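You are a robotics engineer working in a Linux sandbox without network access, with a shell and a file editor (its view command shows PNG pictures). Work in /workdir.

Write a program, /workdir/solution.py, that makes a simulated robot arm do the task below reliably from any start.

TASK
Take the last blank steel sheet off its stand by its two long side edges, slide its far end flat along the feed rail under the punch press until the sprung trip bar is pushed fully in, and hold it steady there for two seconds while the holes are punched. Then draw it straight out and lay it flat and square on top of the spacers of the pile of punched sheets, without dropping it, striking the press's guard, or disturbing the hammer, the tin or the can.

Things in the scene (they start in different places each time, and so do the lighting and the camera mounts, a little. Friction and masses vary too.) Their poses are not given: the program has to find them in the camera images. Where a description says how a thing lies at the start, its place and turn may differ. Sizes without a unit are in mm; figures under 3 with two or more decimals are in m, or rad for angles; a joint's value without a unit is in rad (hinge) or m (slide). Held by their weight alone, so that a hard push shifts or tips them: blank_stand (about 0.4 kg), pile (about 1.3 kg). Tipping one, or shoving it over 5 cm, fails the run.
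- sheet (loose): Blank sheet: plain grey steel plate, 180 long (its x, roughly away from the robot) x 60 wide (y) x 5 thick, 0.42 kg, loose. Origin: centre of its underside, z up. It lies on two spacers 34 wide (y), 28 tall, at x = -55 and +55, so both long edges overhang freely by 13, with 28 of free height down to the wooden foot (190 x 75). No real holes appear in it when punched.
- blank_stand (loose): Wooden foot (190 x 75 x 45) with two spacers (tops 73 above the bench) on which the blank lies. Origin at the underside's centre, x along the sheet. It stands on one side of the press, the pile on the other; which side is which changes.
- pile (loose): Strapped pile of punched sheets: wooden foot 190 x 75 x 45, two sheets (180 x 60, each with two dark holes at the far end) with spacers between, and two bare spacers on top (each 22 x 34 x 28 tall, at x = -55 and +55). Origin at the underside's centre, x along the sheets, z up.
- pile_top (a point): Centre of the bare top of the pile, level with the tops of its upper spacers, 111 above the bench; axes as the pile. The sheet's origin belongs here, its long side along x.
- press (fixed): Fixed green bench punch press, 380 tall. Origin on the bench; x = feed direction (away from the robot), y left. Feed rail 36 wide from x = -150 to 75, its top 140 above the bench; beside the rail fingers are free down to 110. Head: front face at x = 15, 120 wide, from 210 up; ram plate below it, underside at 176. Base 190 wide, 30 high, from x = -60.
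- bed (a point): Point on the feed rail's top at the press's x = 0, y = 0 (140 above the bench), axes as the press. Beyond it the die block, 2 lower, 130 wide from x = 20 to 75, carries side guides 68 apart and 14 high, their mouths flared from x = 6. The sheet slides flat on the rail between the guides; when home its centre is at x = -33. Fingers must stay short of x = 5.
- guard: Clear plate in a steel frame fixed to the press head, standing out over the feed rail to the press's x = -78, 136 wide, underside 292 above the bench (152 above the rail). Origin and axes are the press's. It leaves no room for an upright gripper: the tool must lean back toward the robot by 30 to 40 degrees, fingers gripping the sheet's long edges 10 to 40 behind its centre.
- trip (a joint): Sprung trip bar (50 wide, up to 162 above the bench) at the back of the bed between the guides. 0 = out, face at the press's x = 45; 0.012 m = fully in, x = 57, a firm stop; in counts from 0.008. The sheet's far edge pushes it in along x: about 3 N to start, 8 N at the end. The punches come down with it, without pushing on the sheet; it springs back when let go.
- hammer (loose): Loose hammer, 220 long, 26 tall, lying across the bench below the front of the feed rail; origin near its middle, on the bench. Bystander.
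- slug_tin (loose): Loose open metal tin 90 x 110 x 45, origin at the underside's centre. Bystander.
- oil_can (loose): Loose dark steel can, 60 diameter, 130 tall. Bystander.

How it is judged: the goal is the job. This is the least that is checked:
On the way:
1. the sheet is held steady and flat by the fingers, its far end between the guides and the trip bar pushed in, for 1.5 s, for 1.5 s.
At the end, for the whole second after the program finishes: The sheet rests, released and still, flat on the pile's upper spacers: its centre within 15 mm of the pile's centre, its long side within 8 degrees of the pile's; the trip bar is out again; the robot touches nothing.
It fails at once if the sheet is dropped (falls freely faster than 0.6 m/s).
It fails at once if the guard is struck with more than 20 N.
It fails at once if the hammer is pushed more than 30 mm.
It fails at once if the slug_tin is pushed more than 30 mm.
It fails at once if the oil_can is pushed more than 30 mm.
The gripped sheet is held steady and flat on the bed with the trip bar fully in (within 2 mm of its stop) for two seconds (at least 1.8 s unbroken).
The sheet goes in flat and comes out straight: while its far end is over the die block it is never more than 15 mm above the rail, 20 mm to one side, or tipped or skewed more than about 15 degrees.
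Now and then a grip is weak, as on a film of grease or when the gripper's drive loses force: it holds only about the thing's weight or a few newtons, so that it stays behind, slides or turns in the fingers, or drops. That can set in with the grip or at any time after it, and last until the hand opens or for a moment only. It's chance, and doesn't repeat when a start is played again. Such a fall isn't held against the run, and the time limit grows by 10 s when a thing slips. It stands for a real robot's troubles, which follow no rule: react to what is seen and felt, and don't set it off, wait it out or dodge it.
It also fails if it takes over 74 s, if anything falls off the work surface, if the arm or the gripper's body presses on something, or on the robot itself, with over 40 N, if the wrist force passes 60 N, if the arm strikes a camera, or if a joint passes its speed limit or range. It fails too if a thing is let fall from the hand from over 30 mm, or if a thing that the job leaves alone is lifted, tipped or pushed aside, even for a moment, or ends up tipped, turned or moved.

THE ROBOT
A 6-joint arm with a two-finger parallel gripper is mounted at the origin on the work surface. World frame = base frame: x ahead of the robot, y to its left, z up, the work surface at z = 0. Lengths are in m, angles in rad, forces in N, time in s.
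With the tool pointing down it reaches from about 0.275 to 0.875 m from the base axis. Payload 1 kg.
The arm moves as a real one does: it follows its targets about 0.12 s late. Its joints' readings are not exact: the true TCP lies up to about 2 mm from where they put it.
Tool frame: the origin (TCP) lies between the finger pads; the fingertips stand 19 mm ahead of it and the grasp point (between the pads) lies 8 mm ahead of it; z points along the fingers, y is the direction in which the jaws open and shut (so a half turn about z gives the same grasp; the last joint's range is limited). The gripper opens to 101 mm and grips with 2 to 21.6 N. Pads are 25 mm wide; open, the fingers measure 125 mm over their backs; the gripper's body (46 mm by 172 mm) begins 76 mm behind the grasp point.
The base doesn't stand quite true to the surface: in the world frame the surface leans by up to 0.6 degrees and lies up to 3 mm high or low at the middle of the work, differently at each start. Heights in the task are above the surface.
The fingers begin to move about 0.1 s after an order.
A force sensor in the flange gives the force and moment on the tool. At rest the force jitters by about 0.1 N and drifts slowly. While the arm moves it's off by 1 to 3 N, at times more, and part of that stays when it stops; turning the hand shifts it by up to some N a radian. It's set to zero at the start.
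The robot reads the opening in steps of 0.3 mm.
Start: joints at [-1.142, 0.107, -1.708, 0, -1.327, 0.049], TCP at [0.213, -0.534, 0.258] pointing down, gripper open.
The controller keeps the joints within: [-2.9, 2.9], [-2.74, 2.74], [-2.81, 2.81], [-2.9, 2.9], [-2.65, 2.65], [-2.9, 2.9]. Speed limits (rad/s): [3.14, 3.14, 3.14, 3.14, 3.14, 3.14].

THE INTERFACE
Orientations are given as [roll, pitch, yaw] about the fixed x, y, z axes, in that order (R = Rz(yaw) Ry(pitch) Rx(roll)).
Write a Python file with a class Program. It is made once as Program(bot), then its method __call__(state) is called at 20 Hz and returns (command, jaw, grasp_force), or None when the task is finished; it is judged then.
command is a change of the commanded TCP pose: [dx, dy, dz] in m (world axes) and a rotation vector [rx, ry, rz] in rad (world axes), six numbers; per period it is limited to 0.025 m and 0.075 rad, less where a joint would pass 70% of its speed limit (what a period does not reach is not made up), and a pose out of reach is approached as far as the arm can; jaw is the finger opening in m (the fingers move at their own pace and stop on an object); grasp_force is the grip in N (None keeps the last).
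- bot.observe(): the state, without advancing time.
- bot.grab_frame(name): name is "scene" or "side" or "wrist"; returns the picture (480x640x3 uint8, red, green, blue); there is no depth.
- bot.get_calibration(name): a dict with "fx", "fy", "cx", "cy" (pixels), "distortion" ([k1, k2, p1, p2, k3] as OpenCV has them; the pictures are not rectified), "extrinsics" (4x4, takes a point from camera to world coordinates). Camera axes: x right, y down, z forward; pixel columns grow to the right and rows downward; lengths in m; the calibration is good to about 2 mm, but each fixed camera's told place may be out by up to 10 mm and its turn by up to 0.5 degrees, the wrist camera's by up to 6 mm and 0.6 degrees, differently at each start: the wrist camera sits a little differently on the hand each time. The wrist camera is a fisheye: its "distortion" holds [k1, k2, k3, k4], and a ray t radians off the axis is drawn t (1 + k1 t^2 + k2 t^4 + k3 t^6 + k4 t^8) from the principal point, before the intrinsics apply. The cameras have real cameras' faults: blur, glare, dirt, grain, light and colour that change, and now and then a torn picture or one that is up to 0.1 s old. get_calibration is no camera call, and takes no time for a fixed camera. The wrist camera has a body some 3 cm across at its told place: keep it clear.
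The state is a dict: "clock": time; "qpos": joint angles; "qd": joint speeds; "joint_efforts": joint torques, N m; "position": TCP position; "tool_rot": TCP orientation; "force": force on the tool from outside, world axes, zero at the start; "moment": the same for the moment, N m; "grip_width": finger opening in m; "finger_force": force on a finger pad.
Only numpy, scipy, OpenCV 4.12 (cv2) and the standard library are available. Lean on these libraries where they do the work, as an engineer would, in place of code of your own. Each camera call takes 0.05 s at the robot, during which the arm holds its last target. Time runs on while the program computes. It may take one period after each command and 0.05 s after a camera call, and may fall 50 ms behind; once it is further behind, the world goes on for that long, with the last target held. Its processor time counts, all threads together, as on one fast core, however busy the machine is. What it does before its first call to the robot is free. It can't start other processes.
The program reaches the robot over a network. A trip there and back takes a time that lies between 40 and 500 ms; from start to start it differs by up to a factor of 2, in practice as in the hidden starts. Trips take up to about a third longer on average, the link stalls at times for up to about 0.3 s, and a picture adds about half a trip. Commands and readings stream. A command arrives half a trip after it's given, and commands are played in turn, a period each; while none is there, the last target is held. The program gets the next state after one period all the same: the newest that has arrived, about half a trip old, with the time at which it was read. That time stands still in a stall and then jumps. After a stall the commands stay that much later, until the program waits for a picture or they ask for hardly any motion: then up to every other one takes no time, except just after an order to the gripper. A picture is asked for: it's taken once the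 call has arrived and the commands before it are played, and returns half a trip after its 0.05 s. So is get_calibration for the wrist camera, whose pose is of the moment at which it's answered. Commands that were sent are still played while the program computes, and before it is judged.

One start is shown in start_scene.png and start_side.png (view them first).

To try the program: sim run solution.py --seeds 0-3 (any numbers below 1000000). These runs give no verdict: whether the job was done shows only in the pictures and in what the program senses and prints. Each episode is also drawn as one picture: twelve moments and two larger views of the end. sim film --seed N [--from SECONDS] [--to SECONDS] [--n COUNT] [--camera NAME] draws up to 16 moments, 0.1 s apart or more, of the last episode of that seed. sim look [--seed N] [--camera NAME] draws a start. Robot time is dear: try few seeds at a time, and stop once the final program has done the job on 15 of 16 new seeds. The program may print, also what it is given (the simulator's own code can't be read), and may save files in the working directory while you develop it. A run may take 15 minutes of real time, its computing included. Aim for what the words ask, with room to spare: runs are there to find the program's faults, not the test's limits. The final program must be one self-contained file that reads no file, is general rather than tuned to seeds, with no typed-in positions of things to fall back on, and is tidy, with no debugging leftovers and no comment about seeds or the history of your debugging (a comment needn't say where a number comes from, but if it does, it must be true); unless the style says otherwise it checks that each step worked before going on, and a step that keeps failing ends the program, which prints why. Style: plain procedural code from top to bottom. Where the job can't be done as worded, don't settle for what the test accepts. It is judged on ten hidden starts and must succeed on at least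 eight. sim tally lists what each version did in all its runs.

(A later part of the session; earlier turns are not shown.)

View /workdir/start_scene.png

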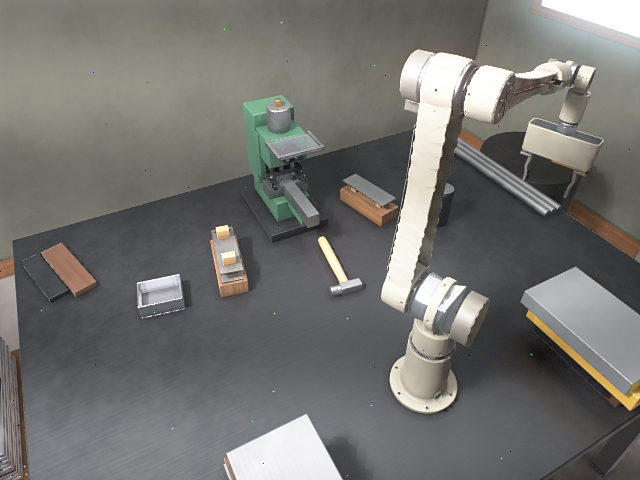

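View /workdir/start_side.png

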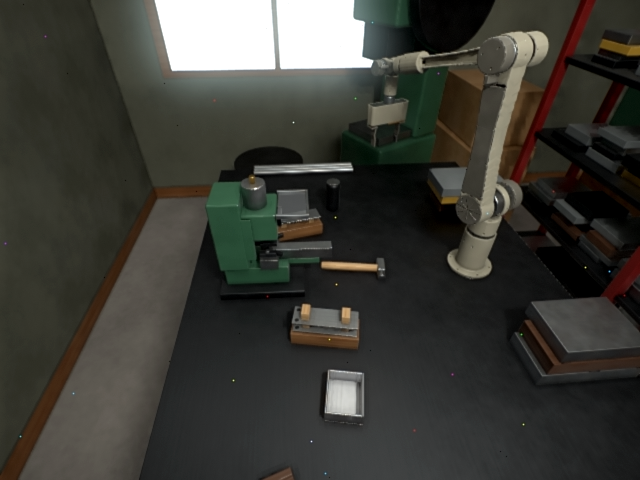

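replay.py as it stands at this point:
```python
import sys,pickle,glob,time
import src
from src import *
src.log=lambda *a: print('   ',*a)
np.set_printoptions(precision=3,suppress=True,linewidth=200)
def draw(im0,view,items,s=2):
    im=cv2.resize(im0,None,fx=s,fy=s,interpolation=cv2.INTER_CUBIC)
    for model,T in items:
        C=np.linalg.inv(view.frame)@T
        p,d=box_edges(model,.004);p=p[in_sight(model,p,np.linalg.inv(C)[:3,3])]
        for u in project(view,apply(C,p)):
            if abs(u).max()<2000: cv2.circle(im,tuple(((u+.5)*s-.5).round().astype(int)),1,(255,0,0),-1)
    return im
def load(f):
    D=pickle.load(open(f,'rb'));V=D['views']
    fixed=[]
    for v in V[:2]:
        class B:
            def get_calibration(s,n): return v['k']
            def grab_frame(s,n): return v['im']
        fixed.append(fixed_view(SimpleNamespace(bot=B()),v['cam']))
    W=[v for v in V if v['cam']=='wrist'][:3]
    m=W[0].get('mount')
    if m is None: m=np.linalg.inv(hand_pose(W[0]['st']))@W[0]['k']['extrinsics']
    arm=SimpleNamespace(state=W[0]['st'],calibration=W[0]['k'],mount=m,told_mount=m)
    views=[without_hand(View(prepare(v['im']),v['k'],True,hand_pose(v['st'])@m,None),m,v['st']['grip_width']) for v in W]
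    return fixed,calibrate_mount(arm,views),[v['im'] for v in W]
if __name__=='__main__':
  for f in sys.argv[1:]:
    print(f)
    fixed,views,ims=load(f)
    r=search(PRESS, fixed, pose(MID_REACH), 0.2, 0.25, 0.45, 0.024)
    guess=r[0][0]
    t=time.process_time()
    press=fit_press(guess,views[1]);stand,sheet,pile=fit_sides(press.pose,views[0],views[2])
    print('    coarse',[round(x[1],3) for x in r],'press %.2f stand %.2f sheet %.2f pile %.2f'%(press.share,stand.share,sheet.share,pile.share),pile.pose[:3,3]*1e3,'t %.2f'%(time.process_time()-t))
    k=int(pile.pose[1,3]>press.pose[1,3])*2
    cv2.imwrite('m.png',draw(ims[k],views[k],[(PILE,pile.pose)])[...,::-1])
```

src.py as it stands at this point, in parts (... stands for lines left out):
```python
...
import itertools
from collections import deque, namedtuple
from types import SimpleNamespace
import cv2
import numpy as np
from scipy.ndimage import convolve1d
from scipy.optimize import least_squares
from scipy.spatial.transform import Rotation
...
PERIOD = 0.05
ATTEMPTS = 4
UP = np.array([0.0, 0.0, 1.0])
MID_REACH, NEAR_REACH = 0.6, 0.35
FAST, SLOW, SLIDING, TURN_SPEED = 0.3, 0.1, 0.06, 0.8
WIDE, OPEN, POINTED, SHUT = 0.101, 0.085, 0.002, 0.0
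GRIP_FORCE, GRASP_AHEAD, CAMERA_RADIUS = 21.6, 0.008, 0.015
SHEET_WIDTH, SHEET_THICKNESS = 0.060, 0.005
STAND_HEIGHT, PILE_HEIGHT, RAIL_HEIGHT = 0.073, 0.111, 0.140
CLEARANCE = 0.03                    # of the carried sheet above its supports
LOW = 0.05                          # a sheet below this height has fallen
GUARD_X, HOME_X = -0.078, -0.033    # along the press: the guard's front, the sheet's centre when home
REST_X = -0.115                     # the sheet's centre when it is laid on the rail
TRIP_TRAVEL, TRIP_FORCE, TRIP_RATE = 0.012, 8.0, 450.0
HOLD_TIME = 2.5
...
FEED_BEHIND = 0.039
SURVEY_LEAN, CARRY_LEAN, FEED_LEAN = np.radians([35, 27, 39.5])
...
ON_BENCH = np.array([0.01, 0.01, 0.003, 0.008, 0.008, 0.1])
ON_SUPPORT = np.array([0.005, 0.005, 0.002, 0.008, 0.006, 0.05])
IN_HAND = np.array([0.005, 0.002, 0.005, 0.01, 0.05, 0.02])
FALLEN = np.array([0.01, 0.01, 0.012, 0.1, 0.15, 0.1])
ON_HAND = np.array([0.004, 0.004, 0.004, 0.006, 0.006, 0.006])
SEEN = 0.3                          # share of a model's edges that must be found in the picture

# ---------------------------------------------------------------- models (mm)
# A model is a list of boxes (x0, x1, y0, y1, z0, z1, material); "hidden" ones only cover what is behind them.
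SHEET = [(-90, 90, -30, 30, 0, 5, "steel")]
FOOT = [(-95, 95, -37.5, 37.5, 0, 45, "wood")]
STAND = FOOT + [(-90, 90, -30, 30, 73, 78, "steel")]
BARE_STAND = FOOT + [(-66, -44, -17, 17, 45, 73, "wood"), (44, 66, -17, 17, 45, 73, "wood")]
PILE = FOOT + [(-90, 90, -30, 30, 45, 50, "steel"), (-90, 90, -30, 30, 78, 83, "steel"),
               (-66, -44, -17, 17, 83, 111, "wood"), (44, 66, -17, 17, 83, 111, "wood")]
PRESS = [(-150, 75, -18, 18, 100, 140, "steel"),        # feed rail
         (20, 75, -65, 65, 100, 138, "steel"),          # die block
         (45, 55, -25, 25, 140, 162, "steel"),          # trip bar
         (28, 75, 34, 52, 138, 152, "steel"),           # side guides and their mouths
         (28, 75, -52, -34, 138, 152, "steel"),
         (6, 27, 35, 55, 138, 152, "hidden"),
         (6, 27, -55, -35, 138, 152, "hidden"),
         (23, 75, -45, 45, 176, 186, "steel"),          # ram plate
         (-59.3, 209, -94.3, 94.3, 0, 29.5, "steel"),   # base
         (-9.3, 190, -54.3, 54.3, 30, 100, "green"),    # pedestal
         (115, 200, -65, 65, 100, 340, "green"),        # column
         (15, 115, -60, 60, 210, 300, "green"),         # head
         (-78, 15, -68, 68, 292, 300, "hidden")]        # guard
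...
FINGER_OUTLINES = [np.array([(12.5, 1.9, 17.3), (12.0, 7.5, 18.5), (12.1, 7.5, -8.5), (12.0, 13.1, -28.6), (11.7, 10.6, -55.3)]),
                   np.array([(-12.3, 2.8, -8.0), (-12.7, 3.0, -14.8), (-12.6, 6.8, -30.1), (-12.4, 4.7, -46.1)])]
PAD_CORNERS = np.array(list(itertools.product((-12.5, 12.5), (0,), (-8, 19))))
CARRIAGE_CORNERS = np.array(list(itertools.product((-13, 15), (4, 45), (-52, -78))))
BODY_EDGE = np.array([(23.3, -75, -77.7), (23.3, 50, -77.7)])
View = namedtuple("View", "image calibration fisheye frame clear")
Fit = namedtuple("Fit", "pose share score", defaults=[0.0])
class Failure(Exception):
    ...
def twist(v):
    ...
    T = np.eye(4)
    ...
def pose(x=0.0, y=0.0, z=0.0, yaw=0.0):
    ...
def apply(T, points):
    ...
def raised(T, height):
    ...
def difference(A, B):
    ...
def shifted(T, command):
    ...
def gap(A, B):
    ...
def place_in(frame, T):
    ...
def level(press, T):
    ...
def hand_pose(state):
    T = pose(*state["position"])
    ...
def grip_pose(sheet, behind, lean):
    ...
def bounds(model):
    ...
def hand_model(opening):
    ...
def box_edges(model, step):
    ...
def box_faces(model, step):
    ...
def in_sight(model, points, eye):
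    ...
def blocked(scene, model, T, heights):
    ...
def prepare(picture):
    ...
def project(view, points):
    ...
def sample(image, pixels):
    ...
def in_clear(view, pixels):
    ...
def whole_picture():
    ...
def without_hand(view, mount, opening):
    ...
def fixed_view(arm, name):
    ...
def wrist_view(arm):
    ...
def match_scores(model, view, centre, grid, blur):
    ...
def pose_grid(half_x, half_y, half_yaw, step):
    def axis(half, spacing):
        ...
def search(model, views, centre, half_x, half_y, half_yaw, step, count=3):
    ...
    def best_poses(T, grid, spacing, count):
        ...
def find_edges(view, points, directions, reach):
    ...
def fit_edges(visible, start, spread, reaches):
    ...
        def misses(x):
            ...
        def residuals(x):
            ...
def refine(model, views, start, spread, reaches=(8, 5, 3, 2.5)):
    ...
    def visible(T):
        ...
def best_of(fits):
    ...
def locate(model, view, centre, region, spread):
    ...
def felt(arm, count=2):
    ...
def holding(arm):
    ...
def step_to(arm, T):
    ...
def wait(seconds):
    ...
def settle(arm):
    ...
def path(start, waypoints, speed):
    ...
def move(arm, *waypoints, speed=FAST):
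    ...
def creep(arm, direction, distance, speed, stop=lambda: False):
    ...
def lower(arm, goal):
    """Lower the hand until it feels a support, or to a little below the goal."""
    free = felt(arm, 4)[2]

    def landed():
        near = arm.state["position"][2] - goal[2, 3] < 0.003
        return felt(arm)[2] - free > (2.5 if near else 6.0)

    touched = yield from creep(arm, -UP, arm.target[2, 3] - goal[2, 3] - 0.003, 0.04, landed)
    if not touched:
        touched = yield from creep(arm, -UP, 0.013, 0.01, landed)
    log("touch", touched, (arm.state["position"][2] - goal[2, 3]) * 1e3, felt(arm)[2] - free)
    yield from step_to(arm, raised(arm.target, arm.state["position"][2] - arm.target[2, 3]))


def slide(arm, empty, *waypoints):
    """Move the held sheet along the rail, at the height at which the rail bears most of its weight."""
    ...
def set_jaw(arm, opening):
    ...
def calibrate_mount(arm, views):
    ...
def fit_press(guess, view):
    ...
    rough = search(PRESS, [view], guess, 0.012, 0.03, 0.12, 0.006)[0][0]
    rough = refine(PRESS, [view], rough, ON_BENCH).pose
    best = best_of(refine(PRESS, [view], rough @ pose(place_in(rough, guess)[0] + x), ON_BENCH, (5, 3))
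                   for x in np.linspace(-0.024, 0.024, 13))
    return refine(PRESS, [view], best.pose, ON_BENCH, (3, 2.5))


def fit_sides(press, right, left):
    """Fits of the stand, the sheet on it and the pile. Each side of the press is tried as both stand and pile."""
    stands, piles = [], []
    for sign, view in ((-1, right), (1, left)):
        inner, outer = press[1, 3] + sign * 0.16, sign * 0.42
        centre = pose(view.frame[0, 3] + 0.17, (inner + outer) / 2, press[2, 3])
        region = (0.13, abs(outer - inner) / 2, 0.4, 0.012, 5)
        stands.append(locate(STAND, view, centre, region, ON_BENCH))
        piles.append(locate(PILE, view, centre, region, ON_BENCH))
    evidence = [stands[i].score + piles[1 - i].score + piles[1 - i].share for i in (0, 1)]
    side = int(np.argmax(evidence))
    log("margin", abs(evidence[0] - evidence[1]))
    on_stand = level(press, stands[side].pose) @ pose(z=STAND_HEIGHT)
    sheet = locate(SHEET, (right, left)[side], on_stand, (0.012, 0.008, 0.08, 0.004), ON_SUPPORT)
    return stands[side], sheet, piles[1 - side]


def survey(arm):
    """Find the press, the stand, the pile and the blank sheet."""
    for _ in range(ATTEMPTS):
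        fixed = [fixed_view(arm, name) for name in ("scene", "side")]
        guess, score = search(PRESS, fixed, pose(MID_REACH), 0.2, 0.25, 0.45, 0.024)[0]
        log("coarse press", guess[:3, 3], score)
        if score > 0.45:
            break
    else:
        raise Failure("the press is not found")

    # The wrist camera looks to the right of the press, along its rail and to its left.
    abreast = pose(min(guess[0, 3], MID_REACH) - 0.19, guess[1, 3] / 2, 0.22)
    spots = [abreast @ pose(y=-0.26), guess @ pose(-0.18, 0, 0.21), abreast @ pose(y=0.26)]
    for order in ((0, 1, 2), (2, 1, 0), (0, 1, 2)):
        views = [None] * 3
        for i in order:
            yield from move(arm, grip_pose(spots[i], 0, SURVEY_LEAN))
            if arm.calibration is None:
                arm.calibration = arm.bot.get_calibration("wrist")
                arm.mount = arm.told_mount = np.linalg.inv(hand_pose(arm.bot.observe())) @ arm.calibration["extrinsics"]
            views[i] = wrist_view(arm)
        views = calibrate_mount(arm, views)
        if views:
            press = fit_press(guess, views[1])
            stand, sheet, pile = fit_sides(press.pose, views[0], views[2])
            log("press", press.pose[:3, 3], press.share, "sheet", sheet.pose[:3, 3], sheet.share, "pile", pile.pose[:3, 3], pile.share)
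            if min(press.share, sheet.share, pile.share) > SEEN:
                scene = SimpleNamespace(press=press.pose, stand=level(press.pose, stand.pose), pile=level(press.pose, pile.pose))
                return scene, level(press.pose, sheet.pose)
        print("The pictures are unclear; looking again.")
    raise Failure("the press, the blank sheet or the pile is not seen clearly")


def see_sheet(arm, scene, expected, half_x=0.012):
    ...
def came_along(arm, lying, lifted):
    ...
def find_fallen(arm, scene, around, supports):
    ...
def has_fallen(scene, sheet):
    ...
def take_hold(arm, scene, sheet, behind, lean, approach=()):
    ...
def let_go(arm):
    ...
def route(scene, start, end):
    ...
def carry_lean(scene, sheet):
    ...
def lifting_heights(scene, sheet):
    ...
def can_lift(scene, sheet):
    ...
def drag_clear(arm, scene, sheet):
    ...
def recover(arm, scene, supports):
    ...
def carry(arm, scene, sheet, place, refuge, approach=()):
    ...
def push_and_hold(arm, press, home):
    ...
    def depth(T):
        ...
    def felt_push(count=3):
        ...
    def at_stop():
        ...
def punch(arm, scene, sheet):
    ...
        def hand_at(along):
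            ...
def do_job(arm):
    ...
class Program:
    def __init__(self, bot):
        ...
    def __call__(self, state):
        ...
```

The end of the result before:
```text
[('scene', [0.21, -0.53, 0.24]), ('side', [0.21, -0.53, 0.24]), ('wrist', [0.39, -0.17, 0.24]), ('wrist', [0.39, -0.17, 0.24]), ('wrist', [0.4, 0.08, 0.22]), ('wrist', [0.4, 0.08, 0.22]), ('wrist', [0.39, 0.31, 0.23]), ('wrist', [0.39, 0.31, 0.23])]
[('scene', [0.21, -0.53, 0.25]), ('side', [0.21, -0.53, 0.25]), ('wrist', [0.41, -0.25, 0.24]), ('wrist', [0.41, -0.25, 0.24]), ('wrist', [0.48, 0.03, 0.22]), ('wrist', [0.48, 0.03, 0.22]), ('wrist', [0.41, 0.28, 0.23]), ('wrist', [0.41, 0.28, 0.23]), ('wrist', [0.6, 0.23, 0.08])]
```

```bash
cd /workdir && python3 - <<'E'
s=open('replay.py').read()
s=s.replace("W=[v for v in V if v['cam']=='wrist'][:3]","W=[v for v in V if v['cam']=='wrist']\n    W=W[:6:2] if np.linalg.norm(np.subtract(W[0]['st']['position'],W[1]['st']['position']))<.02 else W[:3]")
open('replay.py','w').write(s)
E
OMP_NUM_THREADS=1 python3 replay.py data/s_*.pkl data/r_17992247*.pkl data/r_179922569993.pkl data/r_179922570156.pkl data/r_179922571241.pkl data/r_179922570284.pkl | grep -v mount | sed 's/np.float64//g' | paste - - -
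```

```text
data/s_179922424851.pkl	    margin 0.5499388571540487	    coarse [(0.563), (0.562), (0.55)] press 0.59 stand 0.44 sheet 0.61 pile 0.52 [612.159 235.115   1.441] t 2.44
data/s_179922424954.pkl	    margin 0.39468797139008527	    coarse [(0.631), (0.629), (0.592)] press 0.52 stand 0.61 sheet 0.95 pile 0.46 [ 525.126 -216.556   -4.943] t 2.34
data/s_179922425139.pkl	    margin 0.7328799142435178	    coarse [(0.521), (0.519), (0.489)] press 0.60 stand 0.42 sheet 0.45 pile 0.60 [527.968 348.34    0.912] t 2.42
data/s_179922425234.pkl	    margin 0.5610900531356313	    coarse [(0.575), (0.568), (0.546)] press 0.57 stand 0.40 sheet 0.65 pile 0.55 [ 562.503 -258.531   -0.179] t 2.32
data/s_179922426366.pkl	    margin 0.7525734845714012	    coarse [(0.576), (0.567), (0.545)] press 0.58 stand 0.44 sheet 0.80 pile 0.67 [ 497.362 -294.949   -0.65 ] t 2.55
data/s_179922426390.pkl	    margin 0.32437050203549367	    coarse [(0.579), (0.571), (0.51)] press 0.49 stand 0.72 sheet 0.89 pile 0.42 [ 517.174 -271.775   -2.762] t 2.43
data/s_179922426876.pkl	    margin 0.4795399767072708	    coarse [(0.542), (0.52), (0.463)] press 0.59 stand 0.49 sheet 0.83 pile 0.54 [612.045 291.787   0.72 ] t 2.57
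data/s_179922427210.pkl	    margin 0.7611398736704214	    coarse [(0.564), (0.561), (0.483)] press 0.62 stand 0.60 sheet 0.98 pile 0.63 [ 508.938 -360.244   -3.249] t 2.44
data/s_179922427704.pkl	    margin 0.674865837108368	    coarse [(0.648), (0.646), (0.598)] press 0.59 stand 0.44 sheet 0.80 pile 0.68 [517.003 253.419   1.411] t 2.60
data/s_179922427735.pkl	    margin 0.4649231967076395	    coarse [(0.551), (0.55), (0.509)] press 0.59 stand 0.45 sheet 0.75 pile 0.49 [ 531.07  -297.8      2.448] t 2.56
data/s_179922428139.pkl	    margin 0.29718960995785215	    coarse [(0.542), (0.539), (0.474)] press 0.51 stand 0.48 sheet 0.81 pile 0.55 [ 531.689 -315.83    -1.152] t 2.52
data/s_179922428387.pkl	    margin 0.48639715703032427	    coarse [(0.525), (0.525), (0.469)] press 0.53 stand 0.41 sheet 0.76 pile 0.44 [ 547.639 -257.209   -7.48 ] t 2.49
data/r_179922476699.pkl	    margin 0.7290804890524236	    coarse [(0.626), (0.613), (0.594)] press 0.54 stand 0.54 sheet 0.77 pile 0.59 [ 615.184 -226.578   -2.102] t 3.10
data/r_179922476731.pkl	    margin 0.19448563848674638	    coarse [(0.631), (0.629), (0.592)] press 0.51 stand 0.48 sheet 0.91 pile 0.32 [ 525.178 -216.206   -5.794] t 2.49
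data/r_179922476859.pkl	    margin 0.4540374429574727	    coarse [(0.64), (0.636), (0.58)] press 0.59 stand 0.45 sheet 0.66 pile 0.41 [547.339 324.267  -2.627] t 2.57
data/r_179922477008.pkl	    margin 0.7583616543796063	    coarse [(0.563), (0.562), (0.55)] press 0.58 stand 0.48 sheet 0.57 pile 0.67 [612.291 235.891   2.095] t 2.46
data/r_179922569993.pkl	    margin 0.6513332428363221	    coarse [(0.536), (0.536), (0.524)] press 0.56 stand 0.54 sheet 0.80 pile 0.64 [ 601.213 -303.527    0.828] t 3.01
data/r_179922570156.pkl	    margin 0.4365700309401963	    coarse [(0.587), (0.564), (0.55)] press 0.52 stand 0.43 sheet 0.79 pile 0.58 [ 590.123 -337.793   -3.669] t 2.40
data/r_179922571241.pkl	    margin 0.71453664482161	    coarse [(0.471), (0.467), (0.466)] press 0.47 stand 0.45 sheet 0.86 pile 0.73 [597.642 270.165   2.13 ] t 2.69
data/r_179922570284.pkl	    margin 0.14336784728218732	    coarse [(0.537), (0.536), (0.512)] press 0.58 stand 0.44 sheet 0.80 pile 0.34 [ 547.521 -213.762   -0.463] t 2.46
```

```bash
cd /workdir && cat > rep3.py <<'E'
from replay import *
src.log=lambda *a: None
for f in sys.argv[1:]:
    fixed,views,ims=load(f)
    guess=search(PRESS, fixed, pose(MID_REACH), 0.2, 0.25, 0.45, 0.024)[0][0]
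    press=fit_press(guess,views[1]).pose
    row=[]
    for sign, view in ((-1, views[0]), (1, views[2])):
        inner, outer = press[1, 3] + sign * 0.16, sign * 0.42
        centre = pose(view.frame[0, 3] + 0.17, (inner + outer) / 2, press[2, 3])
        region = (0.13, abs(outer - inner) / 2, 0.4, 0.012, 5)
        p=locate(PILE, view, centre, region, ON_BENCH)
        sp=match_scores(PILE[3:],view,p.pose,np.zeros((1,3)),0.002)[0]
        t=time.process_time()
        ray=(view.frame[:3,3]-p.pose[:3,3]);ray/=np.linalg.norm(ray)
        q=best_of(refine(PILE,[view],pose(*ray*d)@level(press,p.pose)@pose(x),ON_BENCH,(3,2.5)) for d in (-.004,0,.004) for x in (-.002,0.002))
        row.append('sp %.2f share %.2f -> %.2f d %s t %.2f'%(sp,p.share,q.share,(difference(p.pose,q.pose)[:3]*1e3).round(1),time.process_time()-t))
    print(f[5:],' | '.join(row))
E
OMP_NUM_THREADS=1 python3 rep3.py data/s_*.pkl data/r_17992247*.pkl data/r_179922569993.pkl data/r_179922570156.pkl data/r_179922571241.pkl data/r_179922570284.pkl data/r_1799224{05582,16504,16851,18613}.pkl
```

```text
s_179922424851.pkl sp 0.03 share 0.29 -> 0.30 d [-0.4 -0.7  0.1] t 0.11 | sp 0.69 share 0.52 -> 0.57 d [ 0.9 -0.8 -0.8] t 0.11
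s_179922424954.pkl sp 0.50 share 0.46 -> 0.55 d [ 0.5 -0.1 -0.8] t 0.12 | sp 0.14 share 0.33 -> 0.34 d [ 0.1 -0.2  0. ] t 0.10
s_179922425139.pkl sp 0.05 share 0.19 -> 0.23 d [-1.6  0.8  2.3] t 0.11 | sp 0.53 share 0.60 -> 0.66 d [ 0.8 -0.1  1.9] t 0.13
s_179922425234.pkl sp 0.37 share 0.55 -> 0.56 d [ 0.3 -0.6 -0.2] t 0.12 | sp 0.05 share 0.25 -> 0.26 d [-0.9 -0.8  0.8] t 0.16
s_179922426366.pkl sp 0.39 share 0.67 -> 0.64 d [ 0.3 -1.3  0. ] t 0.13 | sp 0.16 share 0.27 -> 0.26 d [ 0.4 -1.4 -1.6] t 0.16
s_179922426390.pkl sp 0.54 share 0.42 -> 0.59 d [-1.  -0.5  2.3] t 0.10 | sp 0.01 share 0.34 -> 0.55 d [ 0.5 -0.2 -0.8] t 0.13
s_179922426876.pkl sp 0.01 share 0.37 -> 0.38 d [ 1.9 -1.5 -2.9] t 0.15 | sp 0.61 share 0.54 -> 0.54 d [-0.2 -0.8  0. ] t 0.14
s_179922427210.pkl sp 0.70 share 0.63 -> 0.65 d [ 0.4 -0.6  1. ] t 0.12 | sp 0.20 share 0.24 -> 0.25 d [-0.1 -1.2  1.3] t 0.11
s_179922427704.pkl sp 0.02 share 0.27 -> 0.28 d [-0.3 -0.1 -0.6] t 0.13 | sp 0.73 share 0.68 -> 0.67 d [ 0.2 -1.1  0.4] t 0.13
s_179922427735.pkl sp 0.62 share 0.49 -> 0.49 d [ 1.3 -1.4 -1.2] t 0.12 | sp 0.04 share 0.35 -> 0.40 d [ 2.2 -0.5 -4.7] t 0.12
s_179922428139.pkl sp 0.33 share 0.55 -> 0.56 d [ 1.2 -0.2  0.7] t 0.13 | sp 0.03 share 0.31 -> 0.33 d [ 1.7 -0.1  0.1] t 0.11
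s_179922428387.pkl sp 0.41 share 0.44 -> 0.55 d [ 1.4 -1.5 -1.2] t 0.15 | sp 0.05 share 0.34 -> 0.34 d [ 1.5 -0.2 -1.9] t 0.13
r_179922476699.pkl sp 0.75 share 0.59 -> 0.55 d [1.  0.2 0.1] t 0.11 | sp 0.03 share 0.24 -> 0.27 d [-0.5 -0.2 -1.5] t 0.11
r_179922476731.pkl sp 0.51 share 0.32 -> 0.39 d [ 1.2 -0.1 -1.8] t 0.12 | sp 0.04 share 0.34 -> 0.41 d [ 0.1  0.1 -2. ] t 0.11
r_179922476859.pkl sp 0.05 share 0.23 -> 0.26 d [ 1.9 -1.7 -3.7] t 0.16 | sp 0.69 share 0.41 -> 0.60 d [-4.2 -1.8  0.3] t 0.20
r_179922477008.pkl sp 0.01 share 0.28 -> 0.29 d [-1.1 -0.6 -1.3] t 0.11 | sp 0.63 share 0.67 -> 0.67 d [ 0.1 -0.6 -0. ] t 0.13
r_179922569993.pkl sp 0.41 share 0.64 -> 0.67 d [ 1.1 -0.3 -0.7] t 0.12 | sp 0.03 share 0.25 -> 0.31 d [-5.5  0.3 -0.4] t 0.12
r_179922570156.pkl sp 0.52 share 0.58 -> 0.62 d [ 0.7 -0.1 -0.8] t 0.13 | sp 0.04 share 0.34 -> 0.36 d [-3.3 -0.5  0. ] t 0.12
r_179922571241.pkl sp 0.03 share 0.31 -> 0.49 d [ 2.9 -1.7 -2.3] t 0.13 | sp 0.59 share 0.73 -> 0.72 d [ 1.2 -0.8 -0.8] t 0.14
r_179922570284.pkl sp 0.76 share 0.34 -> 0.39 d [ 2.6  0.2 -3.4] t 0.13 | sp 0.02 share 0.38 -> 0.38 d [ 1.  -0.2  0.3] t 0.12
r_179922405582.pkl sp 0.04 share 0.29 -> 0.29 d [ 0.2 -0.6 -0.3] t 0.20 | sp 0.77 share 0.68 -> 0.68 d [-0.1 -0.7  0.7] t 0.12
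r_179922416504.pkl sp 0.01 share 0.50 -> 0.45 d [ 0.6 -0.4 -1.4] t 0.13 | sp 0.32 share 0.55 -> 0.54 d [-0.1 -0.2  0.6] t 0.12
r_179922416851.pkl sp 0.77 share 0.44 -> 0.48 d [ 1.2  0.1 -1.4] t 0.12 | sp 0.04 share 0.33 -> 0.44 d [-3.8 -0.1  1.1] t 0.12
r_179922418613.pkl sp 0.05 share 0.27 -> 0.28 d [ 0.8 -1.1 -1.6] t 0.16 | sp 0.77 share 0.68 -> 0.68 d [-0.1 -0.7  0.7] t 0.12
```

```bash
cd /workdir && python3 - <<'E'
s=open('src.py').read()
def rep(a,b):
    global s
    assert s.count(a)==1,a
    s=s.replace(a,b)
rep('''PILE = FOOT + [(-90, 90, -30, 30, 45, 50, "steel"), (-90, 90, -30, 30, 78, 83, "steel"),
               (-66, -44, -17, 17, 83, 111, "wood"), (44, 66, -17, 17, 83, 111, "wood")]
''','''TOP_SPACERS = [(-66, -44, -17, 17, 83, 111, "wood"), (44, 66, -17, 17, 83, 111, "wood")]
PILE = FOOT + [(-90, 90, -30, 30, 45, 50, "steel"), (-90, 90, -30, 30, 78, 83, "steel")] + TOP_SPACERS
''')
rep('''def fit_sides(press, right, left):''','''def fit_pile(rough, view):
    """The pile's stacked edges lie close together in the picture, so nearby places and distances are tried too."""
    toward_camera = view.frame[:3, 3] - rough.pose[:3, 3]
    toward_camera /= np.linalg.norm(toward_camera)
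    starts = [pose(*toward_camera * nearer) @ rough.pose @ pose(x) for nearer in (-0.004, 0, 0.004) for x in (-0.002, 0, 0.002)]
    return best_of(refine(PILE, [view], start, ON_BENCH, (3, 2.5)) for start in starts)


def fit_sides(press, right, left):''')
rep("stands, piles = [], []","stands, piles, spacers = [], [], []")
rep('''        piles.append(locate(PILE, view, centre, region, ON_BENCH))
''','''        piles.append(locate(PILE, view, centre, region, ON_BENCH))
        spacers.append(match_scores(TOP_SPACERS, view, piles[-1].pose, np.zeros((1, 3)), 0.002)[0])
''')
rep("piles[1 - i].score + piles[1 - i].share for","piles[1 - i].score + spacers[1 - i] for")
rep("return stands[side], sheet, piles[1 - side]","return stands[side], sheet, fit_pile(piles[1 - side], (left, right)[side])")
rep("if score > 0.45:","if score > 0.4:")
rep("for order in ((0, 1, 2), (2, 1, 0), (0, 1, 2)):","for order, aside in (((0, 1, 2), 0.0), ((2, 1, 0), 0.02), ((0, 1, 2), -0.02)):")
rep("grip_pose(spots[i], 0, SURVEY_LEAN)","grip_pose(spots[i] @ pose(y=aside), 0, SURVEY_LEAN)")
rep('''    touched = yield from creep(arm, -UP, arm.target[2, 3] - goal[2, 3] - 0.003, 0.04, landed)
    if not touched:
        touched = yield from creep(arm, -UP, 0.013, 0.01, landed)
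    log("touch", touched, ''','''    if not (yield from creep(arm, -UP, arm.target[2, 3] - goal[2, 3] - 0.003, 0.04, landed)):
        yield from creep(arm, -UP, 0.013, 0.01, landed)
    log("touch", ''')
open('src.py','w').write(s)
E
OMP_NUM_THREADS=1 python3 replay.py data/s_*.pkl data/r_17992247*.pkl data/r_179922569993.pkl data/r_179922570156.pkl data/r_179922571241.pkl data/r_179922570284.pkl data/r_1799224{05582,16504,16851,18613}.pkl | grep -v mount | sed 's/np.float64//g' | paste - - -
```

```text
data/s_179922424851.pkl	    margin 0.9719137698411942	    coarse [(0.563), (0.562), (0.55)] press 0.59 stand 0.44 sheet 0.61 pile 0.56 [612.455 234.863   1.236] t 3.09
data/s_179922424954.pkl	    margin 0.6204302906990051	    coarse [(0.631), (0.629), (0.592)] press 0.52 stand 0.61 sheet 0.95 pile 0.57 [ 525.547 -216.551   -5.661] t 2.65
data/s_179922425139.pkl	    margin 0.8094488233327866	    coarse [(0.521), (0.519), (0.489)] press 0.60 stand 0.42 sheet 0.45 pile 0.60 [527.996 348.668   2.246] t 2.60
data/s_179922425234.pkl	    margin 0.5870925262570381	    coarse [(0.575), (0.568), (0.546)] press 0.57 stand 0.40 sheet 0.65 pile 0.56 [ 562.786 -258.766   -0.602] t 2.65
data/s_179922426366.pkl	    margin 0.5806398093700409	    coarse [(0.576), (0.567), (0.545)] press 0.58 stand 0.44 sheet 0.80 pile 0.69 [ 497.338 -294.867   -0.707] t 2.83
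data/s_179922426390.pkl	    margin 0.7668277025222778	    coarse [(0.579), (0.571), (0.51)] press 0.49 stand 0.72 sheet 0.89 pile 0.58 [ 516.483 -272.032   -0.833] t 2.56
data/s_179922426876.pkl	    margin 0.9035198390483856	    coarse [(0.542), (0.52), (0.463)] press 0.59 stand 0.49 sheet 0.83 pile 0.55 [612.106 291.772   0.458] t 2.62
data/s_179922427210.pkl	    margin 0.8651642054319382	    coarse [(0.564), (0.561), (0.483)] press 0.62 stand 0.60 sheet 0.98 pile 0.65 [ 508.751 -360.823   -2.156] t 2.67
data/s_179922427704.pkl	    margin 0.9746505375951529	    coarse [(0.648), (0.646), (0.598)] press 0.59 stand 0.44 sheet 0.80 pile 0.68 [517.003 253.388   1.363] t 2.70
data/s_179922427735.pkl	    margin 0.9094047471880913	    coarse [(0.551), (0.55), (0.509)] press 0.59 stand 0.45 sheet 0.75 pile 0.50 [ 531.492 -298.393    1.806] t 2.53
data/s_179922428139.pkl	    margin 0.34969276189804077	    coarse [(0.542), (0.539), (0.474)] press 0.51 stand 0.48 sheet 0.81 pile 0.59 [ 531.495 -315.667   -0.143] t 2.54
data/s_179922428387.pkl	    margin 0.7473054341971874	    coarse [(0.525), (0.525), (0.469)] press 0.53 stand 0.41 sheet 0.76 pile 0.55 [ 548.342 -258.825   -8.232] t 2.55
data/r_179922476699.pkl	    margin 1.1018910333514214	    coarse [(0.626), (0.613), (0.594)] press 0.54 stand 0.54 sheet 0.77 pile 0.60 [ 615.369 -226.654   -2.881] t 2.52
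data/r_179922476731.pkl	    margin 0.6736155822873116	    coarse [(0.631), (0.629), (0.592)] press 0.51 stand 0.48 sheet 0.91 pile 0.40 [ 526.376 -215.978   -7.565] t 2.64
data/r_179922476859.pkl	    margin 0.9174386560916901	    coarse [(0.64), (0.636), (0.58)] press 0.59 stand 0.45 sheet 0.66 pile 0.58 [542.026 323.773  -1.361] t 2.58
data/r_179922477008.pkl	    margin 0.9815397039055824	    coarse [(0.563), (0.562), (0.55)] press 0.58 stand 0.48 sheet 0.57 pile 0.67 [612.154 235.733   2.371] t 2.51
data/r_179922569993.pkl	    margin 0.6544041708111763	    coarse [(0.536), (0.536), (0.524)] press 0.56 stand 0.54 sheet 0.80 pile 0.66 [ 602.021 -303.81     0.017] t 2.61
data/r_179922570156.pkl	    margin 0.6785788089036942	    coarse [(0.587), (0.564), (0.55)] press 0.52 stand 0.43 sheet 0.79 pile 0.62 [ 590.532 -337.91    -4.47 ] t 2.49
data/r_179922571241.pkl	    margin 0.8687935657799244	    coarse [(0.471), (0.467), (0.466)] press 0.47 stand 0.45 sheet 0.86 pile 0.72 [598.049 270.15    1.706] t 2.52
data/r_179922570284.pkl	    margin 0.9253243803977966	    coarse [(0.537), (0.536), (0.512)] press 0.58 stand 0.44 sheet 0.80 pile 0.38 [ 548.079 -213.414   -2.639] t 2.79
data/r_179922405582.pkl	    margin 1.0201536640524864	    coarse [(0.634), (0.632), (0.6)] press 0.49 stand 0.44 sheet 0.63 pile 0.69 [502.698 278.659   0.455] t 2.74
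data/r_179922416504.pkl	    margin 0.4940560385584831	    coarse [(0.563), (0.562), (0.549)] press 0.54 stand 0.45 sheet 0.50 pile 0.56 [604.182 283.683   4.573] t 2.76
data/r_179922416851.pkl	    margin 1.0482386127114296	    coarse [(0.626), (0.613), (0.594)] press 0.54 stand 0.66 sheet 0.96 pile 0.47 [ 617.636 -228.062   -3.741] t 2.66
data/r_179922418613.pkl	    margin 1.0137135162949562	    coarse [(0.634), (0.632), (0.6)] press 0.49 stand 0.46 sheet 0.63 pile 0.69 [502.647 278.667   0.513] t 2.71
```

```bash
cd /workdir && grep -vE '^\s*log\(' src.py > solution.py && python3 -m py_compile solution.py && (python3 -m pyflakes solution.py 2>&1 | head); grep -n 'log\b' solution.py; wc -l solution.py; sim run solution.py --seeds 100-103
```

```text
215:    rgb = np.log(cv2.GaussianBlur(picture.astype(np.float32), (0, 0), 0.8) + 20)
904 solution.py
seed 100: ran (38.6 s, 3.0 s of it while the program computed)
  peaks (forces smoothed over 0.04 s; joint_speed as a share of its limit): {'wrist_N': 23.25, 'joint_speed': 0.57}
  printed:
    Done: the sheet is punched and lies on the pile.
seed 101: ran (43.13 s, 3.07 s of it while the program computed)
  peaks (forces smoothed over 0.04 s; joint_speed as a share of its limit): {'wrist_N': 21.33, 'joint_speed': 0.47}
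  printed:
    Done: the sheet is punched and lies on the pile.
seed 102: ran (41.62 s, 2.95 s of it while the program computed)
  peaks (forces smoothed over 0.04 s; joint_speed as a share of its limit): {'wrist_N': 20.47, 'joint_speed': 0.55}
  printed:
    Done: the sheet is punched and lies on the pile.
seed 103: ran (42.08 s, 2.32 s of it while the program computed)
  peaks (forces smoothed over 0.04 s; joint_speed as a share of its limit): {'wrist_N': 21.0, 'joint_speed': 0.55}
  printed:
    Done: the sheet is punched and lies on the pile.
seed 100 drawn, picture: /workdir/pics/film_46_100.png
seed 101 drawn, picture: /workdir/pics/film_46_101.png
seed 102 drawn, picture: /workdir/pics/film_46_102.png
seed 103 drawn, picture: /workdir/pics/film_46_103.png
4 run
```

```bash
cd /workdir && cat > ends.py <<'E'
import sys,glob,cv2,numpy as np
I=[]
for s in sys.argv[1:]:
    im=cv2.imread(sorted(glob.glob('pics/film_*_%s.png'%s))[-1])[675:]
    im=cv2.resize(im,None,fx=.8,fy=.8);cv2.putText(im,s,(400,30),0,1,(0,255,255),2);I.append(im)
while len(I)%2:I.append(I[0]*0)
cv2.imwrite('m.png',np.vstack([np.hstack(I[i:i+2]) for i in range(0,len(I),2)]))
E
python3 ends.py 100 101 102 103; sim film --seed 100 --from 19 --to 29 --n 12 --camera wrist
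```

View /workdir/m.png

```text
picture: /workdir/pics/part_2_100.png
```

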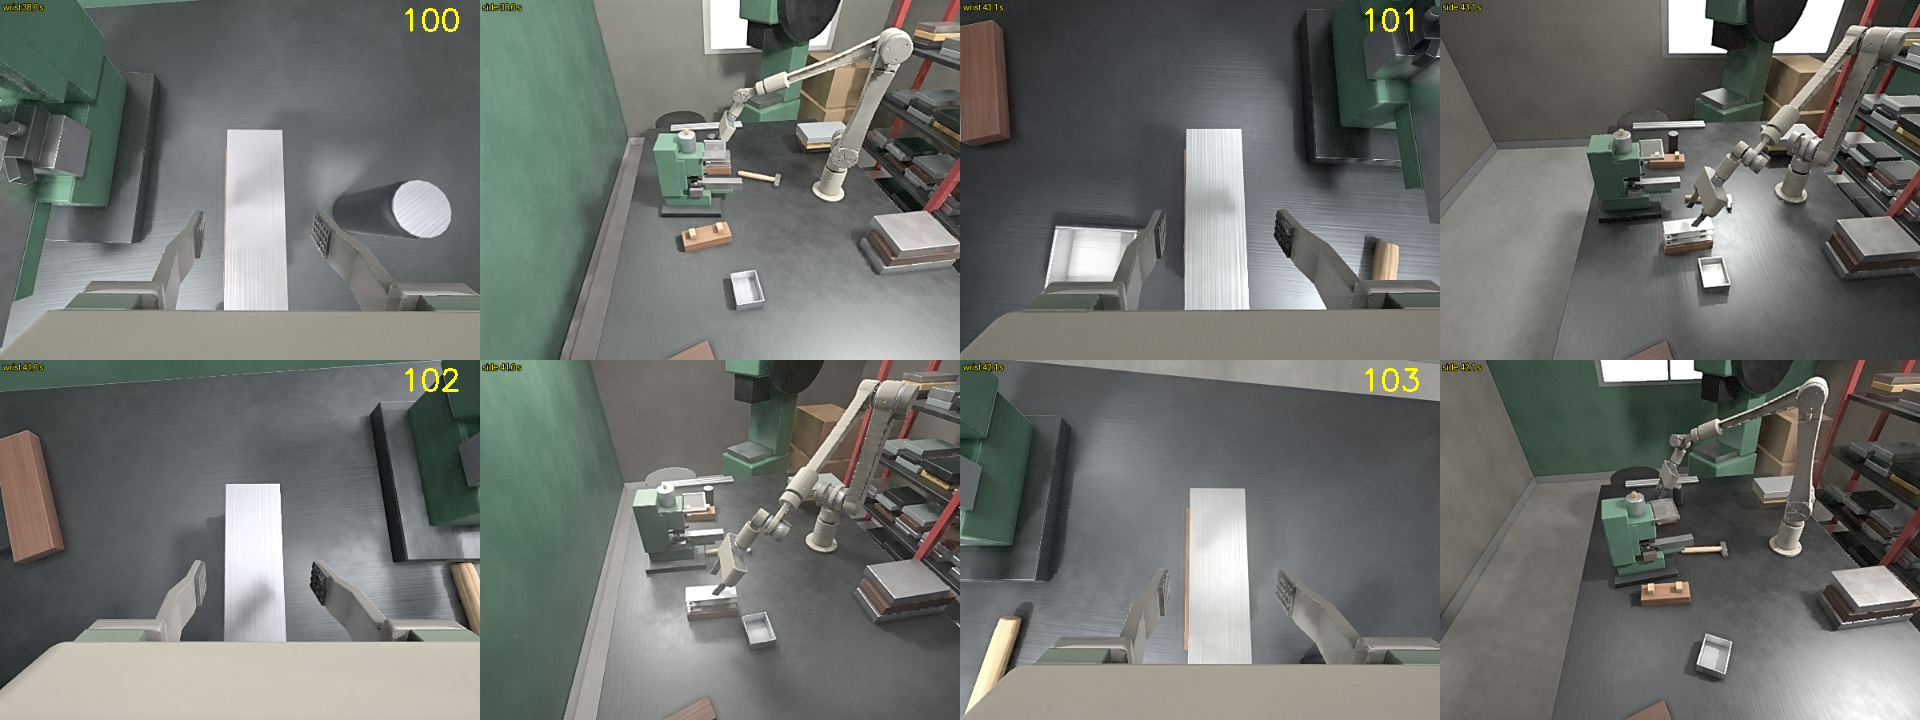

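View /workdir/pics/part_2_100.png

```bash
cd /workdir && sim run solution.py --seeds 104-107
```

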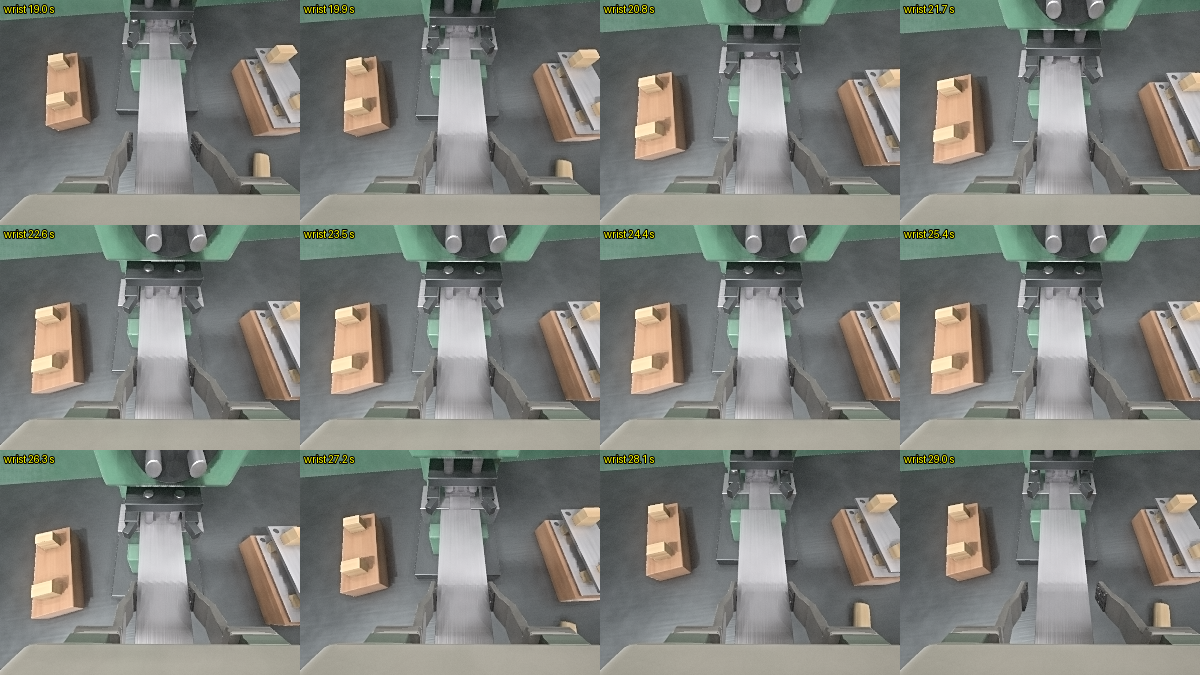

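```text
seed 104: ran (46.18 s, 2.75 s of it while the program computed)
  peaks (forces smoothed over 0.04 s; joint_speed as a share of its limit): {'wrist_N': 18.98, 'joint_speed': 0.52}
  printed:
    The sheet slipped on lifting; gripping again.
    Done: the sheet is punched and lies on the pile.
seed 105: ran (48.17 s, 2.99 s of it while the program computed)
  peaks (forces smoothed over 0.04 s; joint_speed as a share of its limit): {'wrist_N': 19.45, 'joint_speed': 0.48}
  printed:
    The sheet slipped on lifting; gripping again.
    Done: the sheet is punched and lies on the pile.
seed 106: ran (43.02 s, 2.83 s of it while the program computed)
  peaks (forces smoothed over 0.04 s; joint_speed as a share of its limit): {'wrist_N': 23.12, 'joint_speed': 0.47}
  printed:
    Done: the sheet is punched and lies on the pile.
seed 107: ran (60.98 s, 3.4 s of it while the program computed)
  peaks (forces smoothed over 0.04 s; joint_speed as a share of its limit): {'wrist_N': 18.81, 'joint_speed': 0.52}
  printed:
    The sheet slipped on lifting; gripping again.
    The sheet slipped on lifting; gripping again.
    The sheet slipped on lifting; gripping again.
    The sheet slipped on lifting; gripping again.
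    Done: the sheet is punched and lies on the pile.
seed 104 drawn, picture: /workdir/pics/film_50_104.png
seed 105 drawn, picture: /workdir/pics/film_50_105.png
seed 106 drawn, picture: /workdir/pics/film_50_106.png
seed 107 drawn, picture: /workdir/pics/film_50_107.png
4 run
```

```bash
cd /workdir && sim film --seed 107 --from 10 --to 60 --n 16 --camera wrist; cat src.py rec.py > try.py; sim run try.py --seeds 107
```

```text
picture: /workdir/pics/part_3_107.png
seed 107: ran (86.29 s, 2.78 s of it while the program computed)
  peaks (forces smoothed over 0.04 s; joint_speed as a share of its limit): {'wrist_N': 20.61, 'joint_speed': 0.52}
  printed:
    0.00 coarse press [ 0.657 -0.036  0.   ] 0.635
    3.24 resync 14.171 1.349
    7.05 mount [-0.63  -1.225 -0.962] 0.633
    7.05 margin 0.379
    7.05 press [ 0.659 -0.04  -0.003] 0.616 sheet [ 0.51  -0.247  0.065] 0.564 pile [ 0.564  0.217 -0.   ] 0.604
    11.57 see [ 13.617  -3.953   0.875   0.444   0.081 -10.91 ] 0.727 0.652
    12.62 grip 0.06 21.588 [0.203 3.972 1.556]
    13.43 in hand [ -0.92   -1.004   7.024  -0.947   1.163 -10.616] 0.25
    13.43 in hand [ -0.394  -0.02   -6.778  -5.366   9.536 -10.259] 0.211
    The sheet slipped on lifting; gripping again.
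    14.71 touch -0.01 3.004
    15.42 see [ 13.339   0.522   0.197   1.104   0.361 -14.522] 0.755 0.685
    16.23 see [-0.153 -0.519  0.002  0.716  0.363 -1.248] 0.729 0.685
    17.33 grip 0.06 21.598 [0.275 4.594 1.596]
    18.09 in hand [ -3.77   -0.55    6.652   4.244 -12.663   1.183] 0.941
    18.09 in hand [ -3.426  -0.584   7.202   3.955 -11.437   0.603] 0.941
    The sheet slipped on lifting; gripping again.
    19.38 touch 0.07 2.983
    20.08 see [ 1.051 -3.131  0.875  0.438  0.006 -1.247] 0.736 0.685
    20.82 see [-0.822  0.293  1.025  0.376 -0.037  0.038] 0.726 0.707
    22.13 grip 0.06 21.598 [0.455 4.506 1.714]
    22.98 in hand [-2.693 -0.068  4.552  2.474 -5.408  1.055] 0.945
    22.98 in hand [-2.459 -0.037  4.868  2.577 -5.298  0.957] 0.945
    The sheet slipped on lifting; gripping again.
    24.27 touch 0.058 3.207
    24.98 see [ 1.245 -2.51   1.001  0.394 -0.062 -1.086] 0.74 0.685
    25.68 see [-2.238  0.338  3.392 -0.002 -0.796 -0.884] 0.706 0.937
    26.99 grip 0.06 21.6 [0.247 3.947 1.071]
    27.79 in hand [ 0.17  -0.214  1.247  0.226  1.301 -0.512] 0.937
    31.10 touch 1.071 3.284
    31.79 see [ 0.78  -0.221  1.667 -0.235 -0.171  2.485] 0.674 0.73
    33.19 see [-0.615  0.893 -0.026 -0.047  0.614 -1.673] 0.76 0.642
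    34.41 grip 0.06 21.6 [0.208 3.274 1.403]
    34.41 press again [ 0.353  1.294 -0.045  2.367 -0.078  2.258] 0.512
    39.34 stop False room 5.743 depth 2.394 target 4.243 push 7.81
    42.75 see [19.233  2.061  0.371 -0.2    1.051  0.044] 0.794 0.556
    42.75 off rest 43.34
    The trip bar was not held in; feeding again.
    44.01 see [-0.357 -0.655 -0.316 -0.007  1.178  0.138] 0.707 0.473
    45.19 grip 0.06 21.599 [0.222 3.031 0.739]
    45.19 press again [ 0.355  0.439  0.396 -0.339  0.041 -0.387] 0.548
    49.33 stop False room 5.743 depth 3.354 target 4.243 push 6.491
    52.73 see [14.031  1.697  0.217 -0.163  1.054  1.776] 0.806 0.596
    52.73 off rest 38.123
    The trip bar was not held in; feeding again.
    53.92 see [ 0.922 -0.499 -0.011 -0.209  0.941 -0.023] 0.75 0.58
    55.02 grip 0.06 21.598 [0.037 3.491 1.308]
    55.02 press again [ 0.161  0.505  0.473 -0.041  0.499  0.659] 0.538
    59.38 stop False room 5.743 depth 1.788 target 4.243 push 8.732
    62.92 see [21.167  2.18   0.162 -0.147  0.902 -0.346] 0.792 0.583
    62.92 off rest 45.275
    The trip bar was not held in; feeding again.
    64.22 see [-0.416 -0.647 -0.309 -0.015  1.271  0.157] 0.708 0.587
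    65.37 grip 0.06 21.599 [0.275 3.455 1.535]
    65.37 press again [-0.07   0.392  0.57  -0.648  1.392 -1.277] 0.536
    69.01 stop True room 5.743 depth 0.648 target 3.05 push 12.292
    saved data/r_179922639649.pkl
    72.51 held depth 0.486 target 0.54 5.711 0.592
    75.60 see [-24.181  -2.118   0.336  -0.094   0.304  -0.616] 0.731 0.642
    75.60 off rest -0.271
    76.97 see [ 0.485 -0.835  0.036  0.234  0.323  2.002] 0.676 0.724
    78.21 grip 0.06 21.6 [0.696 3.41  0.847]
    79.02 in hand [ 0.387 -0.169  0.354  0.348 -0.527 -0.424] 0.928
    82.51 touch -1.352 3.006
    83.21 see [ 1.097  0.939 -0.932  0.874  0.502  1.051] 0.76 0.963
    84.62 see [ 0.892  0.224 -0.675  0.417 -0.074  0.849] 0.714 1.0
    Done: the sheet is punched and lies on the pile.
    saved data/r_179922640817.pkl
seed 107 drawn, picture: /workdir/pics/film_51_107.png
1 run
```

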